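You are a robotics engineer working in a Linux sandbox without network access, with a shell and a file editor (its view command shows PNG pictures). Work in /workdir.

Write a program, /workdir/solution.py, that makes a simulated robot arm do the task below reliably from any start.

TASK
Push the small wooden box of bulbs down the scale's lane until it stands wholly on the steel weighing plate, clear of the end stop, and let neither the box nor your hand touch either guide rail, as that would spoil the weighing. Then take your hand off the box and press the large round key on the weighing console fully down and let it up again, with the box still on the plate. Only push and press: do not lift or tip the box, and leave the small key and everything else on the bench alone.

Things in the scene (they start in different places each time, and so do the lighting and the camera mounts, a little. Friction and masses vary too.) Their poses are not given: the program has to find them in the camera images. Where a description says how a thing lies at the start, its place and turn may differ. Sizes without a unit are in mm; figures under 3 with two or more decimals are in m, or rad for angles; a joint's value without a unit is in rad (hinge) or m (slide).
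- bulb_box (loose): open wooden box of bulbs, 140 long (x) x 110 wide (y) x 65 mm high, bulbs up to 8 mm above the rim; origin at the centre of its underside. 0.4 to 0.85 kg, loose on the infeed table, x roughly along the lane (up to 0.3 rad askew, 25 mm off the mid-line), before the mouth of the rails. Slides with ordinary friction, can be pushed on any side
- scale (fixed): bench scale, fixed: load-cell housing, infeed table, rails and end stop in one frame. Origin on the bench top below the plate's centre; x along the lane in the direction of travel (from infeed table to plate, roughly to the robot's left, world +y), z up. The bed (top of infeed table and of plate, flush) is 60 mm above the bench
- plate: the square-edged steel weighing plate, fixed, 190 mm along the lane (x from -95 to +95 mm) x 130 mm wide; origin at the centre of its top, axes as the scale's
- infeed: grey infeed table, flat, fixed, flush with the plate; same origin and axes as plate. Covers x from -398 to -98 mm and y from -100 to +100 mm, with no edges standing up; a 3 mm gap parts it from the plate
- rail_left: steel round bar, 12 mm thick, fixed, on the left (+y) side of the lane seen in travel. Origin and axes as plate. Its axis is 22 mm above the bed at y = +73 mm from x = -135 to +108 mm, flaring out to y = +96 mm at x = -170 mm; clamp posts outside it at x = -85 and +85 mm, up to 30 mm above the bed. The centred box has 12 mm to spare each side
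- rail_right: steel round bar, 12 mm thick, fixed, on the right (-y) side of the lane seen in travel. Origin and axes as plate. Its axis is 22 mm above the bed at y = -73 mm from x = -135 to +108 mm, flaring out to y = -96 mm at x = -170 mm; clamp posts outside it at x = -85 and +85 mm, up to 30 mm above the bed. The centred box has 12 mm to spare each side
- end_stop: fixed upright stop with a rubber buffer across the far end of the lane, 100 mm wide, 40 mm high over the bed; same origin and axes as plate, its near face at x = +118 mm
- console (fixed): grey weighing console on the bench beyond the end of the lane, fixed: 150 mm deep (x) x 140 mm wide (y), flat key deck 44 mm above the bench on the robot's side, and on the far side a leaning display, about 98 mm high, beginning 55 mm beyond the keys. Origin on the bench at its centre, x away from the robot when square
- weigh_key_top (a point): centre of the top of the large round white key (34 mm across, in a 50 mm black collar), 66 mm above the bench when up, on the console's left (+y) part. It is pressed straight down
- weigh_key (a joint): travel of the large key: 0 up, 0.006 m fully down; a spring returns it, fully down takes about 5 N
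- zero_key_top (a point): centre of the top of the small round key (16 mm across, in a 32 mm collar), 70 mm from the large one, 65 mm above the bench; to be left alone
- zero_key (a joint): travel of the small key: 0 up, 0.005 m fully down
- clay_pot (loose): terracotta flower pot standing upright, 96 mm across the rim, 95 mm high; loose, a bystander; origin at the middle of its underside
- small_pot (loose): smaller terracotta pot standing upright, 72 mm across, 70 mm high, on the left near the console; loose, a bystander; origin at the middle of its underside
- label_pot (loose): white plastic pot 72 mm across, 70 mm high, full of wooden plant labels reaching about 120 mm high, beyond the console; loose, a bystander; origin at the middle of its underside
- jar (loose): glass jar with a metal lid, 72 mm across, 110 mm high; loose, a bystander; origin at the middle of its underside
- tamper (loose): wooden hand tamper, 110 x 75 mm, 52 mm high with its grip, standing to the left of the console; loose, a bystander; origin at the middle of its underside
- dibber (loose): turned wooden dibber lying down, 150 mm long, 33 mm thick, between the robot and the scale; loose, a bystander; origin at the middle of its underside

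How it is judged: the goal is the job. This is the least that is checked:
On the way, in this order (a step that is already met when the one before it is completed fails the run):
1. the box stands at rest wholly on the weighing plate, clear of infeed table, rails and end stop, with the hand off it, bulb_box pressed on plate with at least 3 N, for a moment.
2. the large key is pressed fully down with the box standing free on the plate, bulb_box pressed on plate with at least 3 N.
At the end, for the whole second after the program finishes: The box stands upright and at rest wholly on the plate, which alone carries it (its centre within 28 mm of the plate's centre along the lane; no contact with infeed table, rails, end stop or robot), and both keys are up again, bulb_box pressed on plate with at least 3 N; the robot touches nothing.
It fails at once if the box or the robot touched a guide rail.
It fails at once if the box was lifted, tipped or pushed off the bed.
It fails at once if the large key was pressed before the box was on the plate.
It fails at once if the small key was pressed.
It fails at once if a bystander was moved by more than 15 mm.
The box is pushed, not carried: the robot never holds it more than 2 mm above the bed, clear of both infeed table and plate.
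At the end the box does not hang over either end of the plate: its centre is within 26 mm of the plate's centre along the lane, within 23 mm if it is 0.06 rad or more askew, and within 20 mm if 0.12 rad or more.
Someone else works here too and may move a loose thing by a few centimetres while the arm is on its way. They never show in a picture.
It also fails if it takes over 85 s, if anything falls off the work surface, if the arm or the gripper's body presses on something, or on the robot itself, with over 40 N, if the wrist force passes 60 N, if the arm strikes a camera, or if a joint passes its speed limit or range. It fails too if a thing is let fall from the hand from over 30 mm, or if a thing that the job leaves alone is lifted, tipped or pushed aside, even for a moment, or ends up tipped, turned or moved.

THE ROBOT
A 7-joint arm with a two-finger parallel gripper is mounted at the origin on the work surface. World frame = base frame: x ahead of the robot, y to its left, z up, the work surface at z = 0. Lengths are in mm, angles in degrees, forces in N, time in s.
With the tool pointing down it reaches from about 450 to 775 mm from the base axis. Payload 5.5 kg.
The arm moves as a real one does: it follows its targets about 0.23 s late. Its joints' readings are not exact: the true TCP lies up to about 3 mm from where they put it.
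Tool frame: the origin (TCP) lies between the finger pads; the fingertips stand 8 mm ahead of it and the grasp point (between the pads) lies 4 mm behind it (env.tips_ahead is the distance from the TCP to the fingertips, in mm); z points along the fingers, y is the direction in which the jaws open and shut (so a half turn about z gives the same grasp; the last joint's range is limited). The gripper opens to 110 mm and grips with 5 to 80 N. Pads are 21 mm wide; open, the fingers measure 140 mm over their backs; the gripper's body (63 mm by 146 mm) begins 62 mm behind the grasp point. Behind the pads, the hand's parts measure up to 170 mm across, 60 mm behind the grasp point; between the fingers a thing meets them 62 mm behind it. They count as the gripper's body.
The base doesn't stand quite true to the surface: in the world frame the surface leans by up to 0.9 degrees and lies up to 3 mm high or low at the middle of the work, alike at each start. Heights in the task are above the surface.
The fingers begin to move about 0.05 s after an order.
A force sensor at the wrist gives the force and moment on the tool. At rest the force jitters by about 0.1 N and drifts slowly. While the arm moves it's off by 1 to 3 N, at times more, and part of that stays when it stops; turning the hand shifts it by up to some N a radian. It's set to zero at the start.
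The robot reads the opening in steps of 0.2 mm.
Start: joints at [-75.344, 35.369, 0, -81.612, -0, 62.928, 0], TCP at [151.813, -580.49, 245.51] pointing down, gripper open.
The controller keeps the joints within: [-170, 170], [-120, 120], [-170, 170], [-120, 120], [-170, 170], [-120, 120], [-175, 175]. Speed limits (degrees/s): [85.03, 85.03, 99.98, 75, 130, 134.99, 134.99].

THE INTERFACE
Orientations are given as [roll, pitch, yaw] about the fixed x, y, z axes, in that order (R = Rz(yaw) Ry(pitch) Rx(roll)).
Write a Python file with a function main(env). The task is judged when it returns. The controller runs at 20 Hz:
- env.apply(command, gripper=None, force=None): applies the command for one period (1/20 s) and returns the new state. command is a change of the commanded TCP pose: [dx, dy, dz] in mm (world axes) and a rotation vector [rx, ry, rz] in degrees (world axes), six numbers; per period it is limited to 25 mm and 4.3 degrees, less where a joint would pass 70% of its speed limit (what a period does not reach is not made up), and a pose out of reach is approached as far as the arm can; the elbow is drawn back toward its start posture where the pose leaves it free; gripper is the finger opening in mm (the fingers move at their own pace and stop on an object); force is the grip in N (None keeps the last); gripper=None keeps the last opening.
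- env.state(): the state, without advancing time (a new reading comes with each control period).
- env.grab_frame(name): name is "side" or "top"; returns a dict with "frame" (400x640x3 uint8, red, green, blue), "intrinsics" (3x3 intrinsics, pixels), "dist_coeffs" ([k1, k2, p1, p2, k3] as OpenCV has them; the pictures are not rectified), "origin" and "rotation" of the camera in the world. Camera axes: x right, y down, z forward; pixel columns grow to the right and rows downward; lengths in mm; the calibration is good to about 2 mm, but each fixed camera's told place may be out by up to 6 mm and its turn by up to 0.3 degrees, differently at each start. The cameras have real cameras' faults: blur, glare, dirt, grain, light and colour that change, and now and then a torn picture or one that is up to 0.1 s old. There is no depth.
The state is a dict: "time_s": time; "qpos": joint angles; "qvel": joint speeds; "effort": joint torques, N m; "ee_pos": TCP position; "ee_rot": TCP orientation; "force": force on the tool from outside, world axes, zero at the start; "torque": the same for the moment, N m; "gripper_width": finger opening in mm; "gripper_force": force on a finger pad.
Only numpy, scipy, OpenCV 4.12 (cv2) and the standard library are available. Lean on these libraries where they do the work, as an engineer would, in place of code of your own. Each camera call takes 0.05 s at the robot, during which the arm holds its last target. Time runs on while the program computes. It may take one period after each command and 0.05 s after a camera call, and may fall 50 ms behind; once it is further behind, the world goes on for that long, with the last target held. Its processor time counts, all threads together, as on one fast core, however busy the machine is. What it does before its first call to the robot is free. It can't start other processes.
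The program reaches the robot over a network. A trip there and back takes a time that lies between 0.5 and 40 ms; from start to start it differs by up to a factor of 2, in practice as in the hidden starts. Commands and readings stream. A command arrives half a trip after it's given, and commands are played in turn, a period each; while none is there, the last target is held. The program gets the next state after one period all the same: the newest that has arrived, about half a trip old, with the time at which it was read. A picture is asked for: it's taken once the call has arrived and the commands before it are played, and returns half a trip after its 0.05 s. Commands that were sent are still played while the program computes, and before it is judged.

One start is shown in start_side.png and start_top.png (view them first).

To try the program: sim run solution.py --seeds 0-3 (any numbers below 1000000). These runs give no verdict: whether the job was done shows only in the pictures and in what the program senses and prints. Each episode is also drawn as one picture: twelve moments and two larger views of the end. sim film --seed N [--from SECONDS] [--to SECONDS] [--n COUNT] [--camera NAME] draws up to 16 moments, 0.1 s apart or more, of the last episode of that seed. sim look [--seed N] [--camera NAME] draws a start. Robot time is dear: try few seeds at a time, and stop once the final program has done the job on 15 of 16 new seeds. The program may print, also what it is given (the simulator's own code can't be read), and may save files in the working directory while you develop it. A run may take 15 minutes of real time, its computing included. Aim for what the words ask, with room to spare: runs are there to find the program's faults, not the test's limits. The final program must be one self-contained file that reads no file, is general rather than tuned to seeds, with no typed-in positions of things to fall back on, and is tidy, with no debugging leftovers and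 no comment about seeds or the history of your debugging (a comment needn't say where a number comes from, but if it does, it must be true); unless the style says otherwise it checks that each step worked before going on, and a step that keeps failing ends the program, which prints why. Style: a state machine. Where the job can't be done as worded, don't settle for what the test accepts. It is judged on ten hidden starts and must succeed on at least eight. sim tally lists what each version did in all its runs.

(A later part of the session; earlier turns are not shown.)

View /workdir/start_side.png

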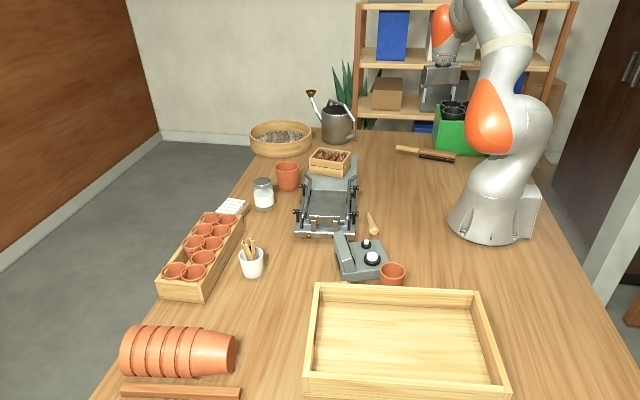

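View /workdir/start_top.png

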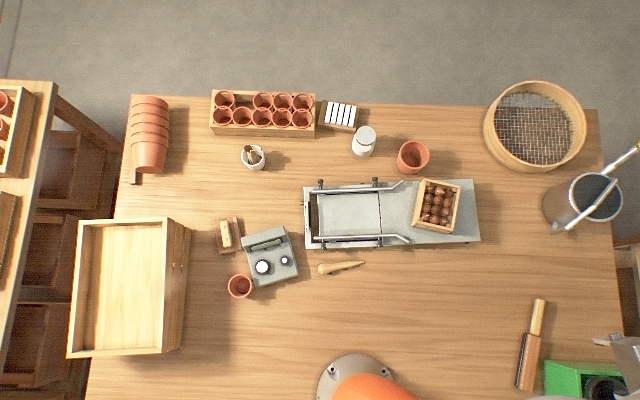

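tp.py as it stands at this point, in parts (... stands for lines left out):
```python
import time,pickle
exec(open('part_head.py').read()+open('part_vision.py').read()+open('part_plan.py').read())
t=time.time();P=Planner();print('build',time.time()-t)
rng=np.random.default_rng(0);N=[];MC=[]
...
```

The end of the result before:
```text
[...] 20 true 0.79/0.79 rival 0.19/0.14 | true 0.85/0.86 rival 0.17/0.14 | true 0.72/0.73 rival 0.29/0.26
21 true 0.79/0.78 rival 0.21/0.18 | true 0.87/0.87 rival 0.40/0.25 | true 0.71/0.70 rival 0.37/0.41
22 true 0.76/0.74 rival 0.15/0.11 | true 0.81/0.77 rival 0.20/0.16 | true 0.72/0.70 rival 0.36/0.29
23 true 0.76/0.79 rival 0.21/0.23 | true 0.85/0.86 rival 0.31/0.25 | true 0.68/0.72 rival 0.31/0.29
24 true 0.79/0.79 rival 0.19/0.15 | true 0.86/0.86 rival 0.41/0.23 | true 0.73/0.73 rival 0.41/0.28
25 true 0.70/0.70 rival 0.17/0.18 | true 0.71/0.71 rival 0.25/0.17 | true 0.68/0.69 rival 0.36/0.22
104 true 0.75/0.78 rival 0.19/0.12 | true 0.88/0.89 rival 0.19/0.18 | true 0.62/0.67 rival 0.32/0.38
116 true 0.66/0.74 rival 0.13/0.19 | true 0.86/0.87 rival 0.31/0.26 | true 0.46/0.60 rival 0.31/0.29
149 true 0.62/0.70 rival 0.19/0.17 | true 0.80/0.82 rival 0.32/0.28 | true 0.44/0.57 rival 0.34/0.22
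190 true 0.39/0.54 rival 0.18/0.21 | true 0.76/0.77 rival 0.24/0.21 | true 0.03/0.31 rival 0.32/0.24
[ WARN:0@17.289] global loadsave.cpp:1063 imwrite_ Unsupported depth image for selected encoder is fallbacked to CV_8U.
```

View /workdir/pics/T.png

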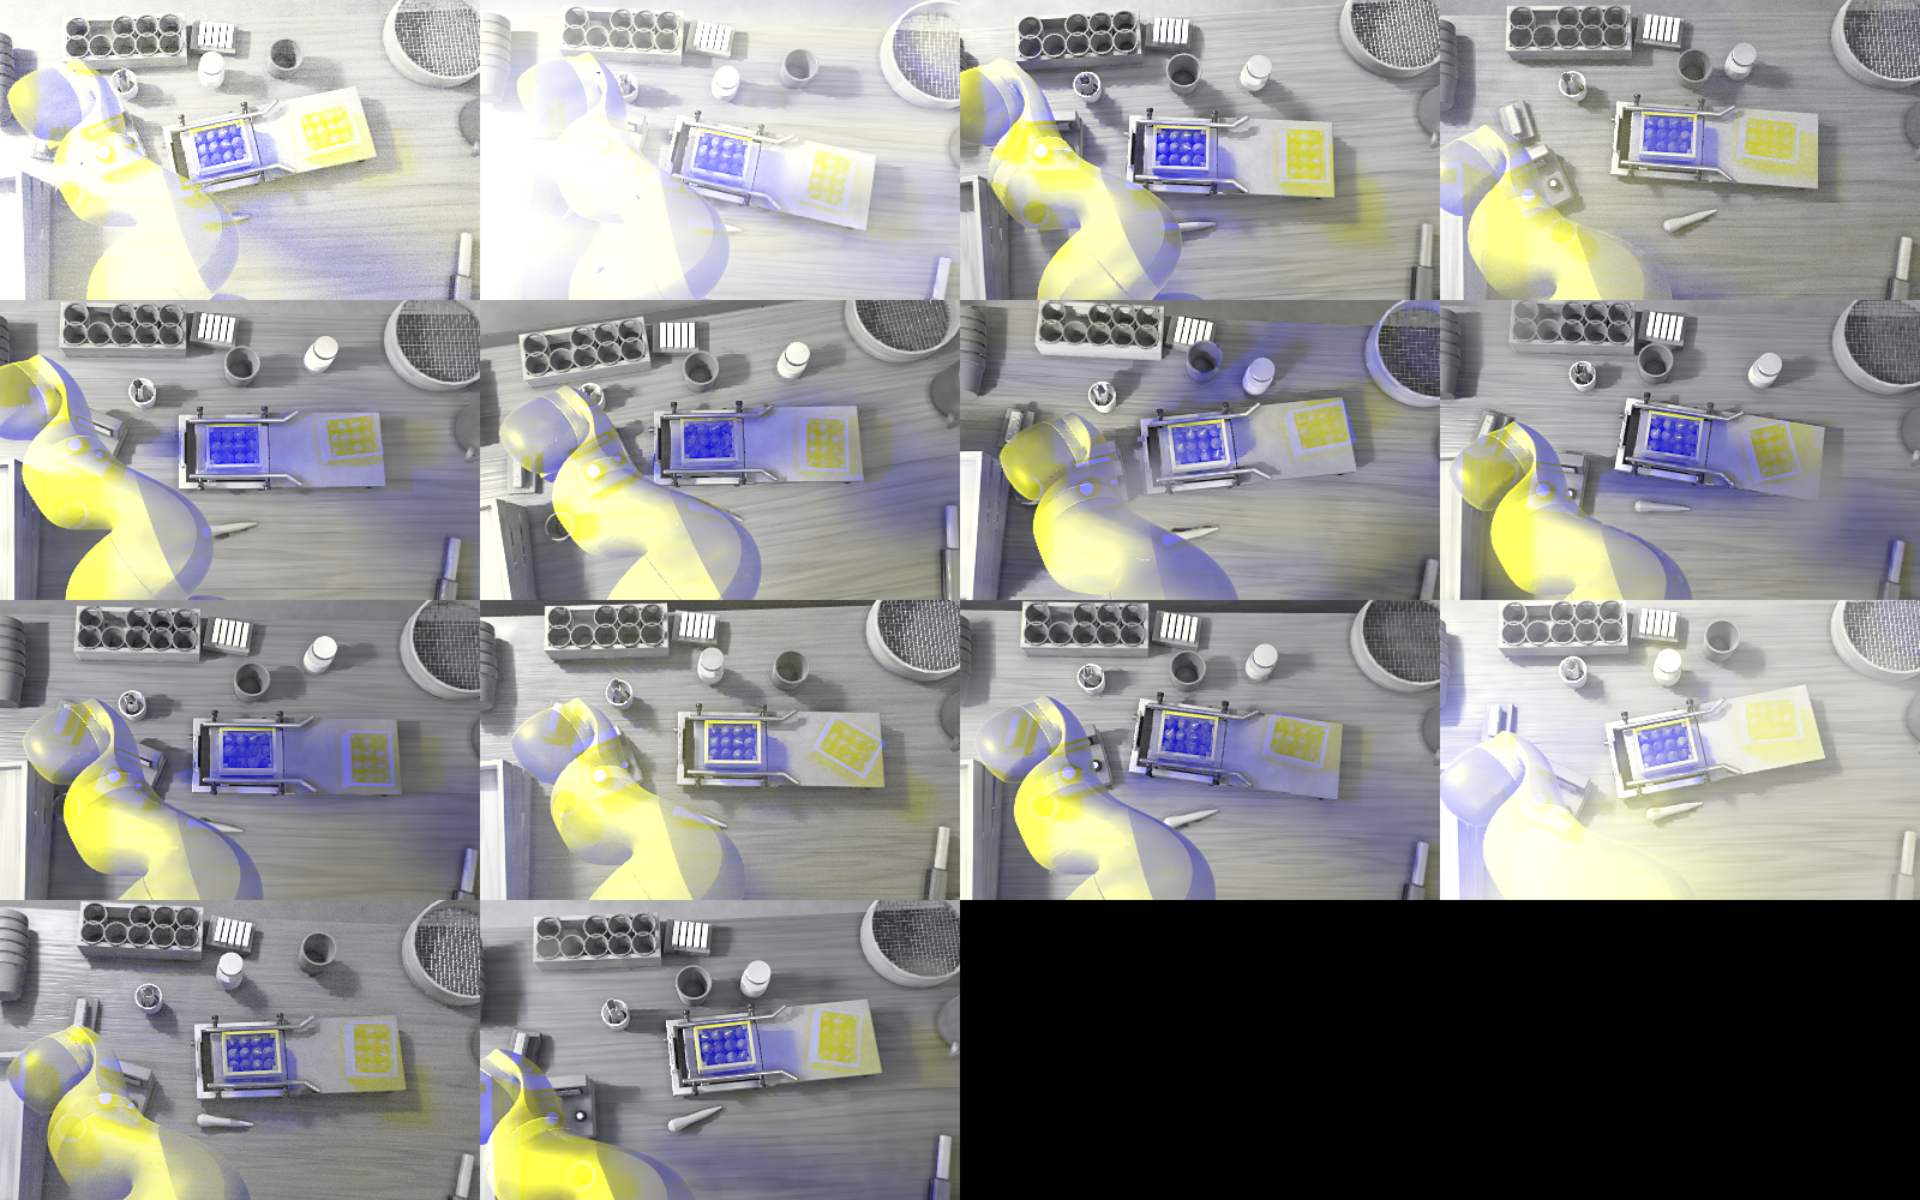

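```bash
cd /workdir; python3 - <<'E'
s=open('part_head.py').read()
s=s.replace('''Lengths are in mm''','''The cameras find the scale, the box and the keys. If the box is turned or off-centre, short planned
pushes line it up on the infeed table; it is then steered up the lane in strokes, with a look after
each. The key is pressed by feel. `Job` is the state machine:

    survey > locate > plan > approach > nudge > locate ...
                             approach > feed ... > release > reach_key > press > let_up > verify

Lengths are in mm''').replace('''BED_HEIGHT = 60.0
''','''# Dimensions; heights are over the bed.
BED_HEIGHT = 60.0  # of the bed over the bench
''').replace('''def rectangle(half):
''','''def rectangle(half):
    """Corners, anticlockwise."""
''').replace('''def grid(*axes):
''','''def grid(*axes):
    """All combinations of the axes' values, one to a row."""
''')
open('part_head.py','w').write(s)

s=open('part_vision.py').read()
s=s.replace('np.arange(170, 500, 3)','np.arange(170, 540, 3)').replace('np.arange(-150, -30, 3)','np.arange(-165, -14, 3)')
a=s.index('EDGE_NOISE = ');b=s.index('def thin')
blk=s[a:b]; s=s[:a]+s[b:]
s=s.replace('''

class View:''','\n'+blk.rstrip('\n')+'''


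class View:''')
s=s.replace('POSE_SPREAD = np','\n# How far a pose, the lane (place, tilt, turn) and a camera may be from their first estimates.\nPOSE_SPREAD = np')
s=s.replace('''LIGHT, WARM, WOOD, RED = range(4)
''','''LIGHT, WARM, WOOD, RED = range(4)  # mixes of red, green and blue in which edges stand out
''')
s=s.replace('''def fit(views, edges, pose):
''','''def fit(views, edges, pose):
    """Refine a pose until the edges lie on those in the pictures."""
''')
s=s.replace('''        start = pose
        pose = least_squares(
            lambda p: np.concatenate([m(p) for m in misfits] + [(p - start) / POSE_SPREAD]),
            start, loss''','''        start = pose
        pose = least_squares(
            lambda p: np.concatenate([m(p) for m in misfits] + [(p - start) / POSE_SPREAD]),
            start, loss''')
s=s.replace('''    def frames(self, errors):
''','''    def frames(self, errors):
        """The lane in the world and the cameras in the lane frame, given their errors."""
''').replace('def settle(self)','def place_cameras(self)').replace('self.settle()','self.place_cameras()')
s=s.replace('''        """Bundle adjustment of the lane's pose and tilt, the cameras' errors and things' poses."""''','''        """Bundle adjustment of the lane's pose and tilt, the cameras' errors and things' poses.

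        `scales` are the scale's edges for each view, `shifts` where each view first shows them,
        and `things` pairs of edges and pose. Returns the things' poses.
        """''')
s=s.replace('''def darker(edges):
''','''def darker(edges):
    """The same edges with the contrast the other way round."""
''')
open('part_vision.py','w').write(s)

s=open('part_plan.py').read()
s=s.replace('''    turns = [(MAX_SLANT, 0, NUDGE_LENGTHS), (0, 1 / 300, NUDGE_LENGTHS), (0, 1 / 150, NUDGE_LENGTHS),
''','''    turns = [(MAX_SLANT, 0, NUDGE_LENGTHS),
             (0, 1 / 300, NUDGE_LENGTHS),
             (0, 1 / 150, NUDGE_LENGTHS),
''')
s=s.replace('''    def cells(self, boxes):
''','''    def cells(self, boxes):
        """The poses as fractional indices into the table."""
''')
s=s.replace('''        for _ in range(6):
''','''        for _ in range(6):
            # Blurring stands for the scatter of a real push, and so favours forgiving targets.
''')
open('part_plan.py','w').write(s)

s=open('part_ctrl.py').read()
s=s.replace('''            print("Done: the box is on the plate, and the weigh key was pressed and let up.")''','''            print(f"Done: the box stands {self.box[0]:+.0f} mm from the plate's centre, was never "
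                  f"seen nearer than {self.least_clearance:.0f} mm to a rail, and the weigh key "
                  f"went down {self.key_stroke:.1f} mm and came up again.")''')
s=s.replace('''        self.key_top = None  # height at which the fingers met the key
''','''        self.key_top = None  # height at which the fingers met the key
        self.key_stroke = 0.0
        self.least_clearance = np.inf
''')
s=s.replace('''                state = state()
''','''                state = state()
                if self.box is not None:
                    self.least_clearance = min(self.least_clearance, clearance(self.box))
''')
s=s.replace('''        arm = self.arm
        while arm.force()[2] < KEY_BOTTOM and arm.pose[3] > DECK:
            if arm.force()[2] < KEY_TOUCH or self.key_top is None:''','''        arm = self.arm
        self.key_top = arm.measured()[3]
        while arm.force()[2] < KEY_BOTTOM and arm.pose[3] > DECK:
            if arm.force()[2] < KEY_TOUCH:''')
s=s.replace('''        bottomed = arm.force()[2] >= KEY_BOTTOM
        if bottomed and self.key_top - arm.measured()[3] > KEY_TRAVEL - 0.5:''','''        self.key_stroke = self.key_top - arm.measured()[3]
        if arm.force()[2] >= KEY_BOTTOM and self.key_stroke > KEY_TRAVEL - 0.5:''')
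s=s.replace('''            return self.verify
        return None''','''            return self.verify
        self.box = box
        return None''')
s=s.replace('KEY_TOUCH, KEY_BOTTOM = 0.9, 7.5  # N','KEY_TOUCH, KEY_BOTTOM = 0.9, 7.5  # N: on meeting the key, and on meeting its stop')
s=s.replace('''        self.offset, self.offset_variance =''','''        # Added to every target: the difference between the cameras' frame and the arm's.
        self.offset, self.offset_variance =''')
s=s.replace('''    def adopt_measured(self):
''','''    def adopt_measured(self):
        """Take the pose in which the arm rests as the one last commanded."""
''')
s=s.replace('''        if self.pushed:
            self.calibrate()''','''        if self.pushed:
            self.calibrate()''').replace("if self.pushed and square and","if square and").replace('''        self.pushed = True
        self.withdraw()''','''        self.withdraw()''')
open('part_ctrl.py','w').write(s)
E
sh build.sh; awk 'length>100{print FILENAME": "FNR}' solution.py; wc -l solution.py; cat solution.py | head -480
```

```bash
cd /workdir; sleep 2; tail -n +481 solution.py
```

```text
947 solution.py
"""Push the box of bulbs onto the weighing plate, then press the weigh key.

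The cameras find the scale, the box and the keys. If the box is turned or off-centre, short planned
pushes line it up on the infeed table; it is then steered up the lane in strokes, with a look after
each. The key is pressed by feel. `Job` is the state machine:

    survey > locate > plan > approach > nudge > locate ...
                             approach > feed ... > release > reach_key > press > let_up > verify

Lengths are in mm and angles in rad. Planar poses are (x, y, angle) in the lane frame: origin at
the centre of the plate's top, x in the direction of travel, z up.
"""
from collections import Counter, namedtuple

import cv2
import numpy as np
from scipy import ndimage
from scipy.optimize import least_squares
from scipy.spatial.transform import Rotation

cv2.setNumThreads(1)

# Dimensions; heights are over the bed.
BED_HEIGHT = 60.0  # of the bed over the bench
BOX_HALF = np.array([70.0, 55.0])
BOX_HEIGHT = 65.0
INFEED_REAR, INFEED_HALF = -398.0, 100.0
PLATE_HALF = 95.0
KEY_TOP = 66.0 - BED_HEIGHT
KEY_SPACING = 70.0
KEY_TRAVEL = 6.0
DECK = 44.0 - BED_HEIGHT
RAIL_TIP, RAIL_KNEE, RAIL_RADIUS = np.array([-170.0, 96.0]), np.array([-135.0, 73.0]), 6.0
POT_RADIUS, POT_TOP = 48.0, 95.0 - BED_HEIGHT
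JAR_RADIUS, JAR_TOP = 36.0, 110.0 - BED_HEIGHT
FINGER_HALF_WIDTH, FINGER_THICKNESS = 10.5, 15.0

# Details of the shapes, measured in the pictures.
BOX_WALL = 8.0
SHEET = 6.0  # thickness of the infeed table
FRAME_TOP = -18.0  # top of the frame around the plate
GAP_EDGE = -100.0  # where the dark line before the plate begins
COLLAR_TOP = -2.0


class Failure(Exception):
    """The job cannot go on; the message says why."""


def wrap(angle, period=2 * np.pi):
    return (angle + period / 2) % period - period / 2


def place(pose, points):
    """Points (n, 2 or 3) of a body's frame, seen from outside, for poses (..., 3)."""
    pose, points = np.asarray(pose)[..., None, :], np.asarray(points)
    c, s = np.cos(pose[..., 2]), np.sin(pose[..., 2])
    x = pose[..., 0] + c * points[:, 0] - s * points[:, 1]
    y = pose[..., 1] + s * points[:, 0] + c * points[:, 1]
    return np.stack([x, y] + [np.broadcast_to(z, x.shape) for z in points.T[2:]], -1)


def compose(a, b):
    """Pose b, given in the frame of pose a, seen from outside; both broadcast."""
    a, b = np.asarray(a), np.asarray(b)
    c, s = np.cos(a[..., 2]), np.sin(a[..., 2])
    return np.stack([a[..., 0] + c * b[..., 0] - s * b[..., 1],
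                     a[..., 1] + s * b[..., 0] + c * b[..., 1], a[..., 2] + b[..., 2]], -1)


def invert(pose):
    pose = np.asarray(pose)
    return compose(pose * [0, 0, -1], pose * [-1, -1, 0])


def grid(*axes):
    """All combinations of the axes' values, one to a row."""
    return np.stack(np.meshgrid(*axes, indexing="ij"), -1).reshape(-1, len(axes))


def rectangle(half):
    """Corners, anticlockwise."""
    return np.array([[1, -1], [1, 1], [-1, 1], [-1, -1]]) * np.asarray(half, float)


def transform(rotation, origin):
    matrix = np.eye(4)
    matrix[:3, :3], matrix[:3, 3] = rotation.as_matrix(), origin
    return matrix


# ---------------------------------------------------------------------------------------------
# Vision: things are found by fitting their edges to both cameras' pictures.

LIGHT, WARM, WOOD, RED = range(4)  # mixes of red, green and blue in which edges stand out
CHANNELS = np.float32([[1 / 3, 1 / 3, 1 / 3], [1, 0, -1], [0.8, 0.3, -0.7], [0.9, -1.3, 0.4]])
UP = np.array([0.0, 0.0, 1.0])

# Points along a thing's edges. Seen from above, the channel is higher to the left of the tangent.
# An edge shows when just one of the two faces that meet in it is turned to the camera.
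Edges = namedtuple("Edges", "point tangent face_a face_b channel")


def join(*parts):
    return Edges(*map(np.concatenate, zip(*parts)))


def line(start, end, channel, face_a=UP, face_b=-UP, spacing=10.0):
    start, step = np.asarray(start, float), np.subtract(end, start)
    length = np.linalg.norm(step)
    n = max(1, round(length / spacing))
    points = start + np.outer((np.arange(n) + 0.5) / n, step)
    return Edges(points, *(np.tile(v, (n, 1)) for v in (step / length, face_a, face_b)),
                 np.full(n, channel))


def outline(corners, z, channel):
    """A level polygon; the channel is higher inside if the corners run anticlockwise."""
    return join(*(line([*a, z], [*b, z], channel)
                  for a, b in zip(corners, np.roll(corners, -1, 0))))


def prism(corners, low, high, channel, uprights=False):
    """The silhouette of an upright convex prism; the corners run anticlockwise."""
    ends = np.roll(corners, -1, 0)
    sides = np.cross(np.c_[ends - corners, np.zeros(len(ends))], UP)
    parts = []
    for a, b, side, previous in zip(corners, ends, sides, np.roll(sides, 1, 0)):
        parts += [line([*a, high], [*b, high], channel, UP, side),
                  line([*a, low], [*b, low], channel, side, -UP)]
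        if uprights:
            parts.append(line([*a, low], [*a, high], channel, previous, side))
    return join(*parts)


def circle(radius, centre=(0, 0), n=16):
    angles = np.arange(n) * 2 * np.pi / n
    return centre + radius / np.cos(np.pi / n) * np.c_[np.cos(angles), np.sin(angles)]


def darker(edges):
    """The same edges with the contrast the other way round."""
    return edges._replace(tangent=-edges.tangent)


def scale_edges():
    """Infeed table and frame (grey on wood), the gap before the plate and the plate's far end."""
    rear, front, half = INFEED_REAR, -200, INFEED_HALF
    left, right, over_end_stop = [0, 1, 0], [0, -1, 0], [-1.7, 0, 1]
    return join(line([rear, -half, 0], [rear, half, 0], WARM),
                line([rear, half, 0], [front, half, 0], WARM, UP, left),
                line([rear, half, -SHEET], [front, half, -SHEET], WARM, left),
                line([front, -half, 0], [rear, -half, 0], WARM, UP, right),
                line([front, -half, -SHEET], [rear, -half, -SHEET], WARM, right),
                line([-45, half, FRAME_TOP], [125, half, FRAME_TOP], WARM),
                line([125, -half, FRAME_TOP], [-45, -half, FRAME_TOP], WARM),
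                line([GAP_EDGE, -55, 0], [GAP_EDGE, 55, 0], LIGHT),
                line([PLATE_HALF, -55, 0], [PLATE_HALF, 55, 0], LIGHT, over_end_stop))


def key_edges(radius, collar, centre=(0, 0)):
    """A white key in its black collar."""
    return join(prism(circle(radius, centre), COLLAR_TOP, KEY_TOP, LIGHT),
                darker(prism(circle(collar, centre), DECK, COLLAR_TOP, LIGHT)))


SCALE = scale_edges()
BOX = join(prism(rectangle(BOX_HALF), 0, BOX_HEIGHT, WOOD, uprights=True),
           darker(outline(rectangle(BOX_HALF - BOX_WALL), BOX_HEIGHT, LIGHT)))
LARGE_KEY = key_edges(17, 25)
KEYS = join(LARGE_KEY, key_edges(8, 16, (0, -KEY_SPACING)))
POT = join(prism(circle(POT_RADIUS, n=24), POT_TOP - 15, POT_TOP, RED),
           darker(outline(circle(POT_RADIUS - 6, n=24), POT_TOP, LIGHT)))
JAR = darker(prism(circle(JAR_RADIUS, n=20), -BED_HEIGHT, JAR_TOP - 10, WARM, uprights=True))

EDGE_NOISE = 0.4  # pixels
REACHES = (2.5, 1.5, 1.2)  # pixels, for the successive rounds of a fit
ORIGIN = np.zeros(3)

# How far a pose, the lane (place, tilt, turn) and a camera may be from their first estimates.
POSE_SPREAD = np.array([20, 20, 0.3])
LANE_SPREAD = np.r_[50, 50, 2.5, np.radians([0.5, 0.5, 10])]
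CAMERA_SPREAD = np.r_[3.5, 3.5, 3.5, np.radians([0.17, 0.17, 0.17])]

# Where to search: for the lane in the world, for the rest in the lane frame.
LANE_POSES = grid(np.arange(440, 680, 6), np.arange(-80, 180, 8), np.radians(np.arange(66, 115, 2)))
CAMERA_SHIFTS = grid(np.arange(-33, 34, 3), np.arange(-21, 22, 3), np.radians([-1.5, 0, 1.5]))
BOX_POSES = grid(np.arange(-372, -190, 6), np.arange(-72, 73, 6), np.radians(np.arange(-90, 90, 6)))
KEY_POSES = grid(np.arange(170, 540, 3), np.arange(-220, 300, 3), [0.0])
BYSTANDER_POSES = grid(np.arange(-450, 150, 5), np.arange(-330, -125, 5), [0.0])
CONSOLE_TURNS = grid([0], [0], np.radians(np.arange(-165, -14, 3)))


class View:
    """One camera's picture, as gradients scaled to the local contrast, with the camera's pose."""

    def __init__(self, shots):
        shot = shots[0]
        self.intrinsics = np.asarray(shot["intrinsics"], float)
        self.pose = transform(Rotation.from_euler("xyz", shot["rotation"], degrees=True),
                              shot["origin"])
        picture = np.mean([s["frame"] for s in shots], 0, dtype=np.float32)
        self.height = picture.shape[0]
        self.clear = np.ones(picture.shape[:2], np.uint8)
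        maps = cv2.initUndistortRectifyMap(self.intrinsics, np.asarray(shot["dist_coeffs"]), None,
                                           self.intrinsics, picture.shape[1::-1], cv2.CV_32FC1)
        picture = cv2.remap(cv2.transform(picture, CHANNELS), *maps, cv2.INTER_CUBIC)
        picture = cv2.GaussianBlur(picture, (0, 0), 0.6)
        gx, gy = (cv2.Scharr(picture, -1, *d, scale=1 / 32) for d in ((1, 0), (0, 1)))
        contrast = np.sqrt(cv2.blur(cv2.blur(gx * gx + gy * gy, (13, 13)), (13, 13)) + 2.0)
        # The channels are stacked one below the other, so that one lookup serves all edges.
        self.gradient = cv2.merge([np.vstack(cv2.split(g / contrast)) for g in (gx, gy)])

    def project(self, points, pose=None):
        matrix = self.intrinsics @ np.linalg.inv(self.pose if pose is None else pose)[:3]
        pixels = cv2.perspectiveTransform(points.reshape(-1, 1, 3), matrix)
        return pixels.reshape(*points.shape[:-1], 2)

    def ignore(self, centres, radii):
        """Leave out of all fits the parts of the picture that these spheres cover."""
        sizes = self.intrinsics[0, 0] * radii / ((centres - self.pose[:3, 3]) @ self.pose[:3, 2])
        for pixel, size in zip(self.project(centres), sizes):
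            cv2.circle(self.clear, np.int32(pixel.round()), round(size), 0, cv2.FILLED)

    def lay(self, edges, poses):
        """Pixels of the edge points for poses (m, 3), and their normals (zero where hidden)."""
        pixels = self.project(place(poses, edges.point))
        along = self.project(place(poses, edges.point + edges.tangent)) - pixels
        eye = place(invert(poses), self.pose[None, :3, 3])[:, 0]
        a, b = (eye @ face.T > np.sum(edges.point * face, 1)
                for face in (edges.face_a, edges.face_b))
        clear = cv2.remap(self.clear, np.float32(pixels), None, cv2.INTER_NEAREST)
        scale = clear * (a.astype(float) - b) / np.hypot(along[..., 0], along[..., 1])
        return pixels, along[..., ::-1] * [1, -1] * scale[..., None]

    def response(self, edges, pixels, normals, interpolation=cv2.INTER_LINEAR):
        """How strongly the picture shows each edge point, the right way round."""
        lookup = (pixels + np.outer(edges.channel, [0, self.height])).astype(np.float32)
        g = cv2.remap(self.gradient, lookup, None, interpolation)
        across = g[..., 0] * normals[..., 0] + g[..., 1] * normals[..., 1]
        along = g[..., 0] * normals[..., 1] - g[..., 1] * normals[..., 0]
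        return across - 0.3 * np.abs(along)

    def support(self, edges, poses):
        """For each pose, how many edge points the picture bears out, and how many should show."""
        counts = []
        for chunk in np.array_split(poses, len(poses) // 500 + 1):
            pixels, normals = self.lay(edges, chunk)
            seen = np.tanh(np.maximum(self.response(edges, pixels, normals), -0.2))
            counts.append([seen.sum(1), np.count_nonzero(normals[..., 0], 1)])
        return np.hstack(counts)

    def not_behind(self, edges, box):
        """The edges (in the lane frame) that the box does not hide."""
        hull = cv2.convexHull(np.float32(self.project(place(box, BOX.point))))
        clear = np.array([cv2.pointPolygonTest(hull, tuple(pixel), True) < -2.5
                          for pixel in self.project(edges.point)])
        return Edges(*(field[clear] for field in edges))

    def match(self, edges, pose, reach):
        """Look up to `reach` pixels across each edge; return the misfit as a function."""
        pixels, normals = self.lay(edges, np.array([pose]))
        offsets = np.arange(-reach, reach + 0.01, 0.1)
        profile = self.response(edges, pixels + offsets[:, None, None] * normals, normals,
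                                cv2.INTER_CUBIC)
        best = profile.argmax(0)
        weight = np.clip(profile.max(0) - 0.5, 0, 1) * (best > 0) * (best < len(offsets) - 1)
        found = pixels[0] + offsets[best, None] * normals[0]

        def misfit(pose, camera=None):
            miss = self.project(place(pose, edges.point), camera) - found
            return weight * np.sum(miss * normals[0], 1) / EDGE_NOISE

        return misfit


def thin(edges, step):
    return Edges(*(field[::step] for field in edges))


def score(views, edges, poses):
    """For each pose, the share of the edges in sight that the pictures bear out."""
    seen, due = sum(view.support(edges, np.atleast_2d(poses)) for view in views)
    return seen / np.maximum(due, 0.25 * len(edges.point))


def fit(views, edges, pose):
    """Refine a pose until the edges lie on those in the pictures."""
    for reach in REACHES:
        misfits = [view.match(edges, pose, reach) for view in views]
        start = pose
        pose = least_squares(
            lambda p: np.concatenate([m(p) for m in misfits] + [(p - start) / POSE_SPREAD]),
            start, loss="cauchy", x_scale=[1, 1, 0.015], xtol=1e-4, ftol=1e-4).x
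    return pose


def find(views, edges, poses, tries=3):
    """The best fit that starts from one of the poses, and its score."""
    rough = score(views, thin(edges, 2) if len(poses) > 3000 else edges, poses)
    fits = []
    for _ in range(tries):
        start = poses[rough.argmax()]
        rough[np.linalg.norm((poses - start) * [1, 1, 70], axis=1) < 15] = -1
        fits.append(fit(views, edges, start))
    scores = score(views, edges, fits)
    return fits[scores.argmax()], scores.max()


def rigid(vector):
    return transform(Rotation.from_rotvec(vector[3:]), vector[:3])


class Survey:
    """Where the lane, the box and the keys are, and the cameras' poses in the lane frame."""

    def __init__(self, views):
        self.views = views
        self.told = [view.pose for view in views]
        top = views[:1]
        x, y, angle = find(top, SCALE._replace(point=SCALE.point + BED_HEIGHT * UP), LANE_POSES)[0]
        self.rough = rigid([x, y, BED_HEIGHT, 0, 0, angle])
        self.errors = np.zeros((1 + len(views), 6))
        self.place_cameras()
        self.box = find(top, BOX, BOX_POSES)[0]
        scales = [view.not_behind(SCALE, self.box) for view in views]
        self.adjust(scales, [], [find([v], s, CAMERA_SHIFTS, 1)[0] for v, s in zip(views, scales)])
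        self.box = fit(views, BOX, self.box)
        key = find(views, LARGE_KEY, KEY_POSES)[0]
        key = find(views, KEYS, key * [1, 1, 0] + CONSOLE_TURNS, 1)[0]
        self.box, self.key = self.adjust(scales, [(BOX, self.box), (KEYS, key)])
        self.scores = {"scale": score(views, SCALE, ORIGIN)[0],
                       "box": score(views, BOX, self.box)[0],
                       "keys": score(views, KEYS, self.key)[0]}

    def frames(self, errors):
        """The lane in the world and the cameras in the lane frame, given their errors."""
        lane = self.rough @ rigid(errors[0])
        to_lane = np.linalg.inv(lane)
        return lane, [to_lane @ told @ rigid(e) for told, e in zip(self.told, errors[1:])]

    def place_cameras(self):
        self.lane, self.cameras = self.frames(self.errors)
        for view, camera in zip(self.views, self.cameras):
            view.pose = camera

    def adjust(self, scales, things, shifts=None):
        """Bundle adjustment of the lane's pose and tilt, the cameras' errors and things' poses.

        `scales` are the scale's edges for each view, `shifts` where each view first shows them,
        and `things` pairs of edges and pose. Returns the things' poses.
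        """
        poses = np.reshape([pose for _, pose in things], (-1, 3))
        spread = np.r_[LANE_SPREAD, np.tile(CAMERA_SPREAD, len(self.views))]
        for reach in REACHES:
            misfits = [[view.match(scale, shifts[i] if shifts else ORIGIN, reach)]
                       + [view.match(edges, pose, reach) for (edges, _), pose in zip(things, poses)]
                       for i, (view, scale) in enumerate(zip(self.views, scales))]
            shifts = None

            def unpack(v):
                return ((v[:spread.size] * spread).reshape(-1, 6),
                        poses + v[spread.size:].reshape(-1, 3) * POSE_SPREAD)

            def residuals(v):
                errors, moved = unpack(v)
                misses = np.concatenate([misfit(pose, camera)
                                         for row, camera in zip(misfits, self.frames(errors)[1])
                                         for misfit, pose in zip(row, [ORIGIN, *moved])])
                return np.r_[0.5 * misses / (1 + misses ** 2) ** 0.25, v]

            start = np.r_[self.errors.ravel() / spread, np.zeros(poses.size)]
            self.errors, poses = unpack(least_squares(residuals, start, ftol=1e-3).x)
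            self.place_cameras()
        return poses


# ---------------------------------------------------------------------------------------------
# Planning. Two spread fingers on one face make the box follow the hand, so long as the motion is
# not too sharp. "Nudges" turn and centre the box on the infeed; the "feed" steers it up the lane.

STANDOFF = 15.0  # gap between the fingers and the box when the hand comes down
FINGER_SPAN = (92.0, 118.0)  # over the fingers' backs, on a short and on a long face
MAX_SLANT = 0.2  # sideways per forward travel
MAX_CURVATURE = 1 / 200
PIVOT_SLANT = 0.62  # the sharpest turn is about a point on the box's side, this far ahead of abeam
LONGEST_PIVOT = (42.0, 100.0)  # the fingers slip towards the corner, sooner on a short face
NUDGE_LENGTHS = np.arange(2.0, 111.0, 2.0)  # travel of the box's centre
HOPELESS = 12.0  # costs are in nudges


def grip_on(face):
    """The hand's pose in the box's frame, touching a face: 0 rear, 1 right, 2 front, 3 left."""
    return compose([0, 0, face * np.pi / 2], [-BOX_HALF[face % 2] - FINGER_HALF_WIDTH, 0, 0])


def arc(slant, curvature, lengths):
    """Poses along an arc whose direction stays `slant` to the left of the heading."""
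    turn = curvature * lengths
    chord = lengths * np.sinc(turn / (2 * np.pi))
    return np.stack([chord * np.cos(slant + turn / 2), chord * np.sin(slant + turn / 2), turn], -1)


def nudge_paths(face):
    """Motions of the box in its own frame: straight, slanted, curved, or pivoting."""
    pivot_curvature = np.cos(PIVOT_SLANT) / BOX_HALF[1 - face % 2]
    turns = [(MAX_SLANT, 0, NUDGE_LENGTHS),
             (0, 1 / 300, NUDGE_LENGTHS),
             (0, 1 / 150, NUDGE_LENGTHS),
             (-PIVOT_SLANT, pivot_curvature, np.minimum(NUDGE_LENGTHS, LONGEST_PIVOT[face % 2]))]
    shapes = [(0, 0, NUDGE_LENGTHS)] + [(k * s, k * c, n) for s, c, n in turns for k in (1, -1)]
    return [arc(face * np.pi / 2 + s, c, n) for s, c, n in shapes]


def finger_points(face):
    """Middles of the two fingers in the box's frame, at the face and standing off it."""
    y = (FINGER_SPAN[face % 2] - FINGER_THICKNESS) / 2
    return place(grip_on(face), [[0, y], [0, -y], [-STANDOFF, y], [-STANDOFF, -y]])


def rail_gap(points):
    """Distance from points (..., 2) to the nearer rail."""
    x, y = points[..., 0] - RAIL_KNEE[0], np.abs(points[..., 1]) - RAIL_KNEE[1]
    dx, dy = RAIL_TIP - RAIL_KNEE
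    t = np.clip((x * dx + y * dy) / (dx * dx + dy * dy), 0, 1)
    return np.minimum(np.hypot(x - t * dx, y - t * dy), np.hypot(np.minimum(x, 0), y)) - RAIL_RADIUS


def box_gap(boxes, points):
    """Distance from each box to each point (n, 2); negative inside."""
    outside = np.abs(place(invert(boxes), points)) - BOX_HALF
    x, y = outside[..., 0], outside[..., 1]
    return np.hypot(np.maximum(x, 0), np.maximum(y, 0)) + np.minimum(np.maximum(x, y), 0)


def clearance(boxes):
    """Distance from each box to the nearer rail."""
    bends = np.array([RAIL_TIP, RAIL_KNEE, RAIL_TIP * [1, -1], RAIL_KNEE * [1, -1]])
    return np.minimum(rail_gap(place(boxes, rectangle(BOX_HALF))).min(-1),
                      box_gap(boxes, bends).min(-1) - RAIL_RADIUS)


def steer(boxes, steps, authority=1.0, step=4.0):
    """Paths (..., steps, 3) that take the boxes up the lane and onto its mid-line."""
    x, y, angle = np.moveaxis(np.asarray(boxes, float), -1, 0)
    turn, slant = authority * MAX_CURVATURE * step, authority * MAX_SLANT
    path = []
    for _ in range(steps):
        angle = angle + np.clip(np.clip(-y / 150, -0.1, 0.1) - angle, -turn, turn)
        heading = angle + np.clip(-y / 20 - angle, -slant, slant)
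        x, y = x + step * np.cos(heading), y + step * np.sin(heading)
        path.append(np.stack([x, y, angle], -1))
    return np.stack(path, -2)


def squared(excess, unit):
    return (np.maximum(excess, 0) / unit) ** 2


def box_risk(boxes):
    """Cost of being near the rails or of hanging over the infeed's edges."""
    corners = place(boxes, rectangle(BOX_HALF))
    overhang = np.maximum(np.abs(corners[..., 1]) - INFEED_HALF, INFEED_REAR - corners[..., 0])
    return squared(28 - clearance(boxes), 9) + squared(overhang.max(-1), 16)


def feed_cost(boxes):
    """Cost of starting the feed now: small if even weak steering keeps well off the rails."""
    least = clearance(steer(boxes, 70, authority=0.65)).min(-1)
    return squared(10.5 - least, 2) + squared(np.abs(boxes[..., 2]) - 0.2, 0.15)


class Planner:
    """Chooses nudges, by a table of the expected cost to go that value iteration fills."""

    AXES = np.arange(-372, -179, 8), np.arange(-66, 67, 6), np.radians(np.arange(-90, 90, 5))

    def __init__(self):
        self.faces = np.repeat(range(4), len(nudge_paths(0)))
        self.paths = np.concatenate([nudge_paths(face) for face in range(4)])
```

```text
        boxes = grid(*self.AXES)
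        shape = [len(axis) for axis in self.AXES]
        options = []
        for face, path in zip(self.faces, self.paths):
            ends, cost = self.outcomes(boxes, face, path[3::5], NUDGE_LENGTHS[3::5])
            start = np.nonzero(cost < 4)[0]
            options.append((start, self.cells(ends[cost < 4]), np.float32(cost[cost < 4])))
        value = np.minimum(feed_cost(boxes), HOPELESS)
        for _ in range(6):
            # Blurring stands for the scatter of a real push, and so favours forgiving targets.
            self.table = ndimage.gaussian_filter(value.reshape(shape), 0.5,
                                                 mode=("nearest", "nearest", "wrap"))
            for start, cells, cost in options:
                np.minimum.at(value, start, cost + self.to_go(cells))

    def cells(self, boxes):
        """The poses as fractional indices into the table."""
        x, y, angle = ((boxes[..., i] - a[0]) / (a[1] - a[0]) for i, a in enumerate(self.AXES))
        return np.float32([x, y, angle % len(self.AXES[2])])

    def to_go(self, cells):
        closed = np.dstack([self.table, self.table[..., :1]])
        return ndimage.map_coordinates(closed, cells, order=1, cval=HOPELESS)

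    @staticmethod
    def outcomes(boxes, face, path, lengths):
        """For each box and each length of the nudge, where it ends and what that costs."""
        ends = compose(boxes[:, None], path)
        fingers = finger_points(face)
        start = place(boxes, fingers)
        gap = np.minimum(rail_gap(place(ends, fingers[:2])).min(-1),
                         rail_gap(start).min(-1, keepdims=True))
        risk = (np.maximum(box_risk(ends) - box_risk(boxes)[:, None], 0) + squared(24 - gap, 6))
        far_side = 0.3 * np.clip((-start[..., 1].min(-1, keepdims=True) - 90) / 30, 0, 2)
        effort = 1 + lengths / 300 + 0.3 * np.abs(path[:, 2])
        return ends, effort + far_side + np.maximum.accumulate(risk, 1)

    def choose(self, box, extra_risk):
        """The best nudge as (face, the box's path, cost to go); `extra_risk` prices each path."""
        best = None
        for face, path in zip(self.faces, self.paths):
            (ends,), (cost,) = self.outcomes(box[None], face, path, NUDGE_LENGTHS)
            cost += self.to_go(self.cells(ends)) + extra_risk(face, ends)
            if best is None or cost.min() < best[2]:
                best = face, np.vstack([box, ends[:cost.argmin() + 1]]), cost.min()
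        return best


# ---------------------------------------------------------------------------------------------
# The arm.

PERIOD = 0.05
TRAVEL_SPEED, NEAR_SPEED, PUSH_SPEED, FEEL_SPEED = 300.0, 90.0, 55.0, 12.0
TURN_RADIUS = 230.0  # a turn of the hand takes as long as an arc of this radius
TRAVEL_HEIGHT = 110.0  # of the fingertips over the bed: well above the bulbs and all bystanders
HOVER_HEIGHT = 83.0  # just above the bulbs
PUSH_HEIGHT = 37.0  # above the rails, below the box's rim
HAND_ANGLES = np.radians([-72.0, 205.0])  # what the last joint allows over the infeed
REACH = 775.0
SHOULDER, UPPER_ARM = 360.0 * UP, 420.0


class Arm:
    """Moves the downward hand in the lane frame.

    A hand pose is (x, y, angle, height of the fingertips); the jaws open across `angle`.
    """

    def __init__(self, env, lane):
        self.env, self.lane = env, lane
        # Added to every target: the difference between the cameras' frame and the arm's.
        self.offset, self.offset_variance = np.zeros(2), np.eye(2) * 4.0 ** 2
        self.state = env.state()
        self.opening = self.state["gripper_width"]
        self.tare = np.zeros(3)
        self.pose = np.zeros(4)
        self.adopt_measured()

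    def measured(self):
        x, y, z, _ = np.linalg.solve(self.lane, np.r_[self.state["ee_pos"], 1])
        ahead = self.lane[:3, :3].T @ self.measured_rotation().as_matrix()[:, 0]
        angle = self.pose[2] + wrap(np.arctan2(ahead[1], ahead[0]) - self.pose[2])
        return np.r_[[x, y] - self.offset, angle, z - self.env.tips_ahead]

    def measured_rotation(self):
        return Rotation.from_euler("xyz", self.state["ee_rot"], degrees=True)

    def adopt_measured(self):
        """Take the pose in which the arm rests as the one last commanded."""
        self.pose = self.measured()
        self.position, self.rotation = np.array(self.state["ee_pos"]), self.measured_rotation()

    def bulk(self):
        """Centres and radii of spheres that cover the fingers, gripper, wrist and forearm."""
        x, y, angle, z = self.measured()
        swing, lean = np.radians(self.state["qpos"][:2])
        elbow = SHOULDER + UPPER_ARM * Rotation.from_euler("yz", [lean, swing]).apply(UP)
        elbow = np.linalg.solve(self.lane, np.r_[elbow, 1])[:3]
        finger = (self.state["gripper_width"] + FINGER_THICKNESS) / 2
        parts = [(place([x, y, angle], grid([0], [-finger, finger], z + np.arange(3, 70, 12))), 16),
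                 (place([x, y, angle], grid([0], [-50, -25, 0, 25, 50], z + np.r_[92, 125])), 38),
                 (grid([x], [y], z + np.r_[160, 200]), 58),
                 (np.linspace([x, y, z + 265], elbow, 12), 92)]
        return (np.vstack([centres for centres, _ in parts]),
                np.concatenate([np.full(len(centres), r) for centres, r in parts]))

    def force(self):
        return np.asarray(self.state["force"]) - self.tare

    def command(self, pose):
        x, y = pose[:2] + self.offset
        position = (self.lane @ [x, y, pose[3] + self.env.tips_ahead, 1])[:3]
        rotation = (Rotation.from_matrix(self.lane[:3, :3])
                    * Rotation.from_euler("xyz", [np.pi, 0, pose[2]]))
        turn = (rotation * self.rotation.inv()).as_rotvec(degrees=True)
        self.state = self.env.apply(np.r_[position - self.position, turn], gripper=self.opening)
        self.pose, self.position, self.rotation = np.array(pose), position, rotation

    def follow(self, waypoints, speed, force_limit=25.0):
        """Go through the waypoints; returns False if a force stopped the hand on the way."""
        path = np.vstack([self.pose, waypoints])
        steps = np.diff(path, axis=0)
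        lengths = np.maximum(np.linalg.norm(steps[:, [0, 1, 3]], axis=1),
                             np.abs(steps[:, 2]) * TURN_RADIUS * speed / TRAVEL_SPEED)
        along = np.r_[0, np.cumsum(lengths)]
        cruise = np.ones(int(along[-1] / speed / PERIOD) + 1)
        progress = np.cumsum(np.convolve(cruise, np.ones(4)))
        for s in progress * along[-1] / progress[-1]:
            self.command(np.array([np.interp(s, along, column) for column in path.T]))
            if np.linalg.norm(self.force()) > force_limit:
                self.recoil()
                return False
        return True

    def recoil(self):
        """Set the target as far behind the hand as it was ahead, which brakes the lagging arm."""
        here = self.measured()
        back = here - self.pose
        self.command(here + back * min(1, 10 / (np.linalg.norm(back) + 1e-9)))

    def hold(self, seconds):
        for _ in range(round(seconds / PERIOD)):
            self.command(self.pose)

    def settle(self, speed=5.0):
        """Hold the target until the hand is slower than `speed`."""
        for i in range(30):
            before = self.measured()
            self.command(self.pose)
            moved = np.linalg.norm((self.measured() - before) * [1, 1, 70, 1])
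            if i >= 3 and moved < speed * PERIOD:
                return

    def travel(self, *waypoints):
        """Move through free space, making up what the controller's speed limits cut off."""
        goal = np.array(waypoints[-1])
        for _ in range(4):
            if not self.follow(waypoints, TRAVEL_SPEED):
                raise Failure("the hand ran into something")
            self.settle()
            if np.linalg.norm((self.measured() - goal) * [1, 1, 70, 1]) < 1.5:
                self.tare = np.array(self.state["force"])
                return
            self.settle(1.0)
            self.adopt_measured()
            waypoints = [goal]
        raise Failure("the hand cannot reach its goal")

    def nearest_angle(self, heading, turn):
        """`heading`, give or take half turns, such that the last joint leaves room for `turn`."""
        angles = heading + np.pi * np.arange(-2, 3)
        ends = np.array([angles, angles + turn])
        beyond = np.abs(ends - np.clip(ends, *HAND_ANGLES)).max(0)
        return angles[np.argmin(np.abs(angles - self.pose[2]) + 100 * beyond)]

    def learn_offset(self, angle, shortfall):
        """Kalman update from a push towards `angle` that left the box `shortfall` short."""
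        direction = np.array([np.cos(angle), np.sin(angle)])
        spread = self.offset_variance @ direction
        gain = spread / (direction @ spread + 2.0 ** 2)
        self.offset += gain * shortfall
        self.pose[:2] -= gain * shortfall
        self.offset_variance -= np.outer(gain, spread)


# ---------------------------------------------------------------------------------------------
# The job, as a state machine: each state does one step, checks it and returns the next state.

TIME_LIMIT = 82.0
SEEN = 0.33  # least score of a thing that counts as found
NEARBY = grid(np.arange(-15, 16, 3), np.arange(-12, 13, 3), np.radians(np.arange(-9, 10, 3)))
SHIFTED = grid(np.arange(-45, 46, 5), np.arange(-44, 45, 4), np.radians(np.arange(-12, 13, 6)))
AROUND = grid(np.arange(-78, 79, 6), np.arange(-72, 73, 6), np.radians(np.arange(-90, 90, 6)))
WAIT_REAR, WAIT_Y = -420.0, 60.0  # where the hand waits, out of both cameras' way
IN_THE_MOUTH = -200.0  # with its centre beyond this, the box can only go on up the lane
PLATE_TOLERANCE = 15.0
KEY_TOUCH, KEY_BOTTOM = 0.9, 7.5  # N: on meeting the key, and on meeting its stop


class Job:
    def __init__(self, env):
        self.planner = Planner()
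        self.env = env
        self.setbacks = Counter()
        self.scene = self.arm = None
        self.box = None  # latest pose of the box
        self.bystanders = []  # (centre, radius) of those beside the infeed
        self.face = 0  # the face to push
        self.path = None  # the box's path in the coming nudge; None for the feed
        self.hand = None  # planar pose of the hand, heading the way it pushes
        self.grip = None  # the same, in the box's frame
        self.flip = 0.0  # half turns between that heading and the arm's own angle
        self.pushed = False  # whether the box lies as the fingers last left it
        self.key_top = None  # height at which the fingers met the key
        self.key_stroke = 0.0
        self.least_clearance = np.inf

    def run(self):
        state = self.survey
        try:
            while state:
                if self.env.state()["time_s"] > TIME_LIMIT:
                    raise Failure("out of time")
                state = state()
                if self.box is not None:
                    self.least_clearance = min(self.least_clearance, clearance(self.box))
        except Failure as failure:
            print(f"Stopped in {state.__name__}: {failure}")
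        else:
            print(f"Done: the box stands {self.box[0]:+.0f} mm from the plate's centre, was never "
                  f"seen nearer than {self.least_clearance:.0f} mm to a rail, and the weigh key "
                  f"went down {self.key_stroke:.1f} mm and came up again.")

    # Helpers.

    def setback(self, why, allowed=3):
        print(f"Setback: {why}")
        self.setbacks[why] += 1
        if self.setbacks[why] > allowed:
            raise Failure(f"{why}, {self.setbacks[why]} times")

    def take_views(self, count):
        return [View([self.env.grab_frame(name) for _ in range(count)]) for name in ("top", "side")]

    def look(self, count):
        views = self.take_views(count)
        for view, camera in zip(views, self.scene.cameras):
            view.pose = camera
            view.ignore(*self.arm.bulk())
        return views

    def track(self, expected, count=2):
        """The box's pose near where it is expected, or None if two looks do not show it."""
        for _ in range(2):
            pose, seen = find(self.look(count), BOX, expected + NEARBY, 1)
            if seen > SEEN:
                return pose
        return None

    def box_is_in_place(self):
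        """Whether the box still shows where it was, and not clearly better somewhere else."""
        views = self.look(2)
        here = score(views, BOX, self.box)[0]
        pose, best = find(views, BOX, self.box + SHIFTED, 1)
        return here > SEEN and (best < here + 0.1 or all(np.abs(pose - self.box) < [10, 8, 0.12]))

    def calibrate(self):
        """The pushed face lies where the fingers left it, which ties the arm to the cameras."""
        ahead, _, skew = compose(invert(self.hand), self.box)
        shortfall = BOX_HALF[self.face % 2] + FINGER_HALF_WIDTH - ahead
        square = abs(wrap(skew + self.face * np.pi / 2, np.pi)) < 0.05
        if square and abs(shortfall) < STANDOFF:
            self.arm.learn_offset(self.hand[2], shortfall)
        self.pushed = False

    def extra_risk(self, face, path):
        """What a nudge costs for coming near the pot or the jar, or the end of the arm's reach."""
        fingers = place(path, finger_points(face))
        hand = fingers[:, 2:].mean(1) @ self.scene.lane[:2, :2].T + self.scene.lane[:2, 3]
        risk = squared(np.linalg.norm(hand, axis=1) - REACH, 10)
        for centre, radius in self.bystanders:
            gap = np.minimum(np.linalg.norm(fingers - centre, axis=-1).min(-1) - FINGER_THICKNESS,
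                             box_gap(path, [centre])[:, 0]) - radius
            risk += squared(22 - gap, 6)
        return np.maximum.accumulate(risk)

    def push(self, boxes):
        """Take the box along a path."""
        hands = compose(boxes, self.grip) + [0, 0, self.flip]
        if not self.arm.follow(np.c_[hands, np.full(len(hands), PUSH_HEIGHT)], PUSH_SPEED, 20.0):
            self.setback("the box is stuck", 1)
        self.arm.settle(8.0)
        self.hand = self.arm.pose[:3] - [0, 0, self.flip]
        self.box = compose(self.hand, invert(self.grip))

    def withdraw(self, back=12.0):
        """Back off the box, rise, and wait behind it, where both cameras see it."""
        x, y, angle = compose(self.hand, [-back, 0, self.flip])
        self.arm.follow([[x, y, angle, self.arm.pose[3]]], NEAR_SPEED, np.inf)
        self.arm.follow([[x, y, angle, TRAVEL_HEIGHT]], TRAVEL_SPEED, np.inf)
        self.arm.travel([max(self.box[0] - 140, WAIT_REAR), WAIT_Y, angle, TRAVEL_HEIGHT])

    # States.

    def survey(self):
        """Find the scale, the box and the keys while the arm is out of the picture."""
        self.scene = Survey(self.take_views(4))
        for name, seen in self.scene.scores.items():
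            if seen < SEEN:
                self.setback(f"cannot find the {name}")
                return self.survey
        self.box = self.scene.box
        self.arm = Arm(self.env, self.scene.lane)
        self.arm.travel([WAIT_REAR, WAIT_Y, 0, self.arm.pose[3]])
        return self.locate

    def locate(self):
        """Find the box, the pot and the jar afresh."""
        views = self.look(3)
        box, seen = find(views, BOX, self.box + NEARBY, 1)
        if seen < 0.85 * self.scene.scores["box"]:
            box, seen = max((box, seen), find(views, BOX, self.box + AROUND), key=lambda f: f[1])
        if seen < SEEN:
            self.setback("cannot find the box")
            return self.locate
        self.box = np.r_[box[:2], wrap(box[2], np.pi)]
        if self.pushed:
            self.calibrate()
        self.bystanders = []
        for edges, radius in ((POT, POT_RADIUS), (JAR, JAR_RADIUS)):
            pose, seen = find(views, edges, BYSTANDER_POSES, 1)
            if seen > SEEN:
                self.bystanders.append((pose[:2], radius))
        return self.plan

    def plan(self):
        """Feed the box if it is lined up well enough, else choose a nudge."""
        self.face, self.path, cost = self.planner.choose(self.box, self.extra_risk)
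        if feed_cost(self.box) <= min(cost, 2) or (cost >= HOPELESS and self.box[0] > IN_THE_MOUTH):
            self.face, self.path = 0, None
        elif cost >= HOPELESS:
            raise Failure("no safe way to line the box up with the lane")
        return self.approach

    def approach(self):
        """Bring the fingers down beside the face, making sure that the box has not been moved."""
        arm, landed = self.arm, "the fingers landed on something"
        self.grip = grip_on(self.face)
        standoff = STANDOFF + 5 * self.setbacks[landed]
        x, y, heading = self.hand = compose(compose(self.box, self.grip), [-standoff, 0, 0])
        turn = (0 if self.path is None else self.path[-1, 2]) - self.box[2]
        angle = arm.nearest_angle(heading, turn)
        self.flip = angle - heading
        arm.opening = FINGER_SPAN[self.face % 2] - 2 * FINGER_THICKNESS
        arm.travel([x, y, angle, TRAVEL_HEIGHT], [x, y, angle, HOVER_HEIGHT])
        if not self.box_is_in_place():
            self.setback("the box has been moved")
        elif not (arm.follow([[x, y, angle, BOX_HEIGHT - 7]], FEEL_SPEED, 3.5)
                  and arm.follow([[x, y, angle, PUSH_HEIGHT]], NEAR_SPEED, 8.0)):
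            self.setback(landed)
        elif not self.box_is_in_place():
            self.setback("the box has been moved")
        else:
            return self.feed if self.path is None else self.nudge
        self.withdraw(back=0)
        return self.locate

    def nudge(self):
        """One planned push on the infeed; the next look shows what came of it."""
        self.push(self.path)
        self.pushed = len(self.path) > 5
        self.withdraw()
        return self.locate

    def feed(self):
        """One stroke up the lane, steered by the last look, and then a new look."""
        steps = np.clip(round(-self.box[0] / 4), 1, 7 if self.box[0] < -150 else 12)
        start = np.r_[self.box[:2], self.hand[2]]
        path = np.vstack([start, steer(start, steps)])
        if clearance(path + self.box - start).min() < min(4, clearance(self.box) - 0.5):
            self.setback("the box is heading for a rail", 2)
        else:
            self.push(path)
            seen = self.track(self.box)
            if seen is not None:
                self.box = seen
                self.grip = compose(invert([*seen[:2], self.hand[2]]), self.hand)
                return self.feed if seen[0] < -4 else self.release
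            self.setback("lost sight of the box", 2)
        self.withdraw()
        return self.locate

    def release(self):
        """Take the hand off and check that the box stands on the plate, clear of the rails."""
        self.withdraw()
        box = self.track(self.box, 3)
        if box is None or box[0] < -PLATE_TOLERANCE:
            self.setback("the box is not seen on the plate", 2)
            return self.locate
        if box[0] > PLATE_TOLERANCE or clearance(box) < 1:
            raise Failure("the box does not stand free on the plate")
        self.box = box
        self.calibrate()
        return self.reach_key

    def reach_key(self):
        """Close the fingers and bring them over the large key, jaws in line with the two keys."""
        x, y, angle = self.scene.key + [0, 0, np.pi]
        self.arm.opening = 1.0
        self.arm.travel([x, y, angle, TRAVEL_HEIGHT], [x, y, angle, KEY_TOP + 16])
        return self.press

    def press(self):
        """Press until the key's stop is felt, and check that the key gave by its full travel."""
        arm = self.arm
        self.key_top = arm.measured()[3]
        while arm.force()[2] < KEY_BOTTOM and arm.pose[3] > DECK:
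            if arm.force()[2] < KEY_TOUCH:
                self.key_top = arm.measured()[3]
            depth = self.key_top - arm.pose[3]
            speed = 7.0 if depth < KEY_TRAVEL - 0.7 else 1.2
            arm.command(arm.pose - [0, 0, 0, speed * PERIOD])
        self.key_stroke = self.key_top - arm.measured()[3]
        if arm.force()[2] >= KEY_BOTTOM and self.key_stroke > KEY_TRAVEL - 0.5:
            arm.hold(0.4)
            return self.let_up
        arm.recoil()
        self.setback("the key did not go fully down", 2)
        return self.find_key

    def find_key(self):
        """Clear the cameras' view of the console and fit the keys again."""
        arm = self.arm
        arm.follow([[*arm.pose[:3], TRAVEL_HEIGHT]], NEAR_SPEED, np.inf)
        arm.travel([0, WAIT_Y, arm.pose[2], TRAVEL_HEIGHT])
        key, seen = find(self.look(4), KEYS, self.scene.key + NEARBY)
        if seen < SEEN:
            raise Failure("cannot find the keys")
        self.scene.key = key
        return self.reach_key

    def let_up(self):
        """Rise slowly, and check that the key follows the fingers back up."""
        arm = self.arm
        last_touch = arm.measured()[3]
        while arm.measured()[3] < self.key_top + 1.5 and arm.pose[3] < self.key_top + 10:
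            arm.command(arm.pose + [0, 0, 0, FEEL_SPEED * PERIOD])
            if arm.force()[2] > KEY_TOUCH:
                last_touch = arm.measured()[3]
        arm.travel([*arm.pose[:3], TRAVEL_HEIGHT])
        if last_touch < self.key_top - KEY_TRAVEL / 2:
            self.setback("the key did not come up again", 1)
            return self.reach_key
        return self.verify

    def verify(self):
        """Check that the box still stands on the plate."""
        box = self.track(self.box, 3)
        if box is None or abs(box[0]) > PLATE_TOLERANCE:
            self.setback("the box is no longer seen on the plate", 2)
            return self.verify
        self.box = box
        return None


def main(env):
    Job(env).run()
```

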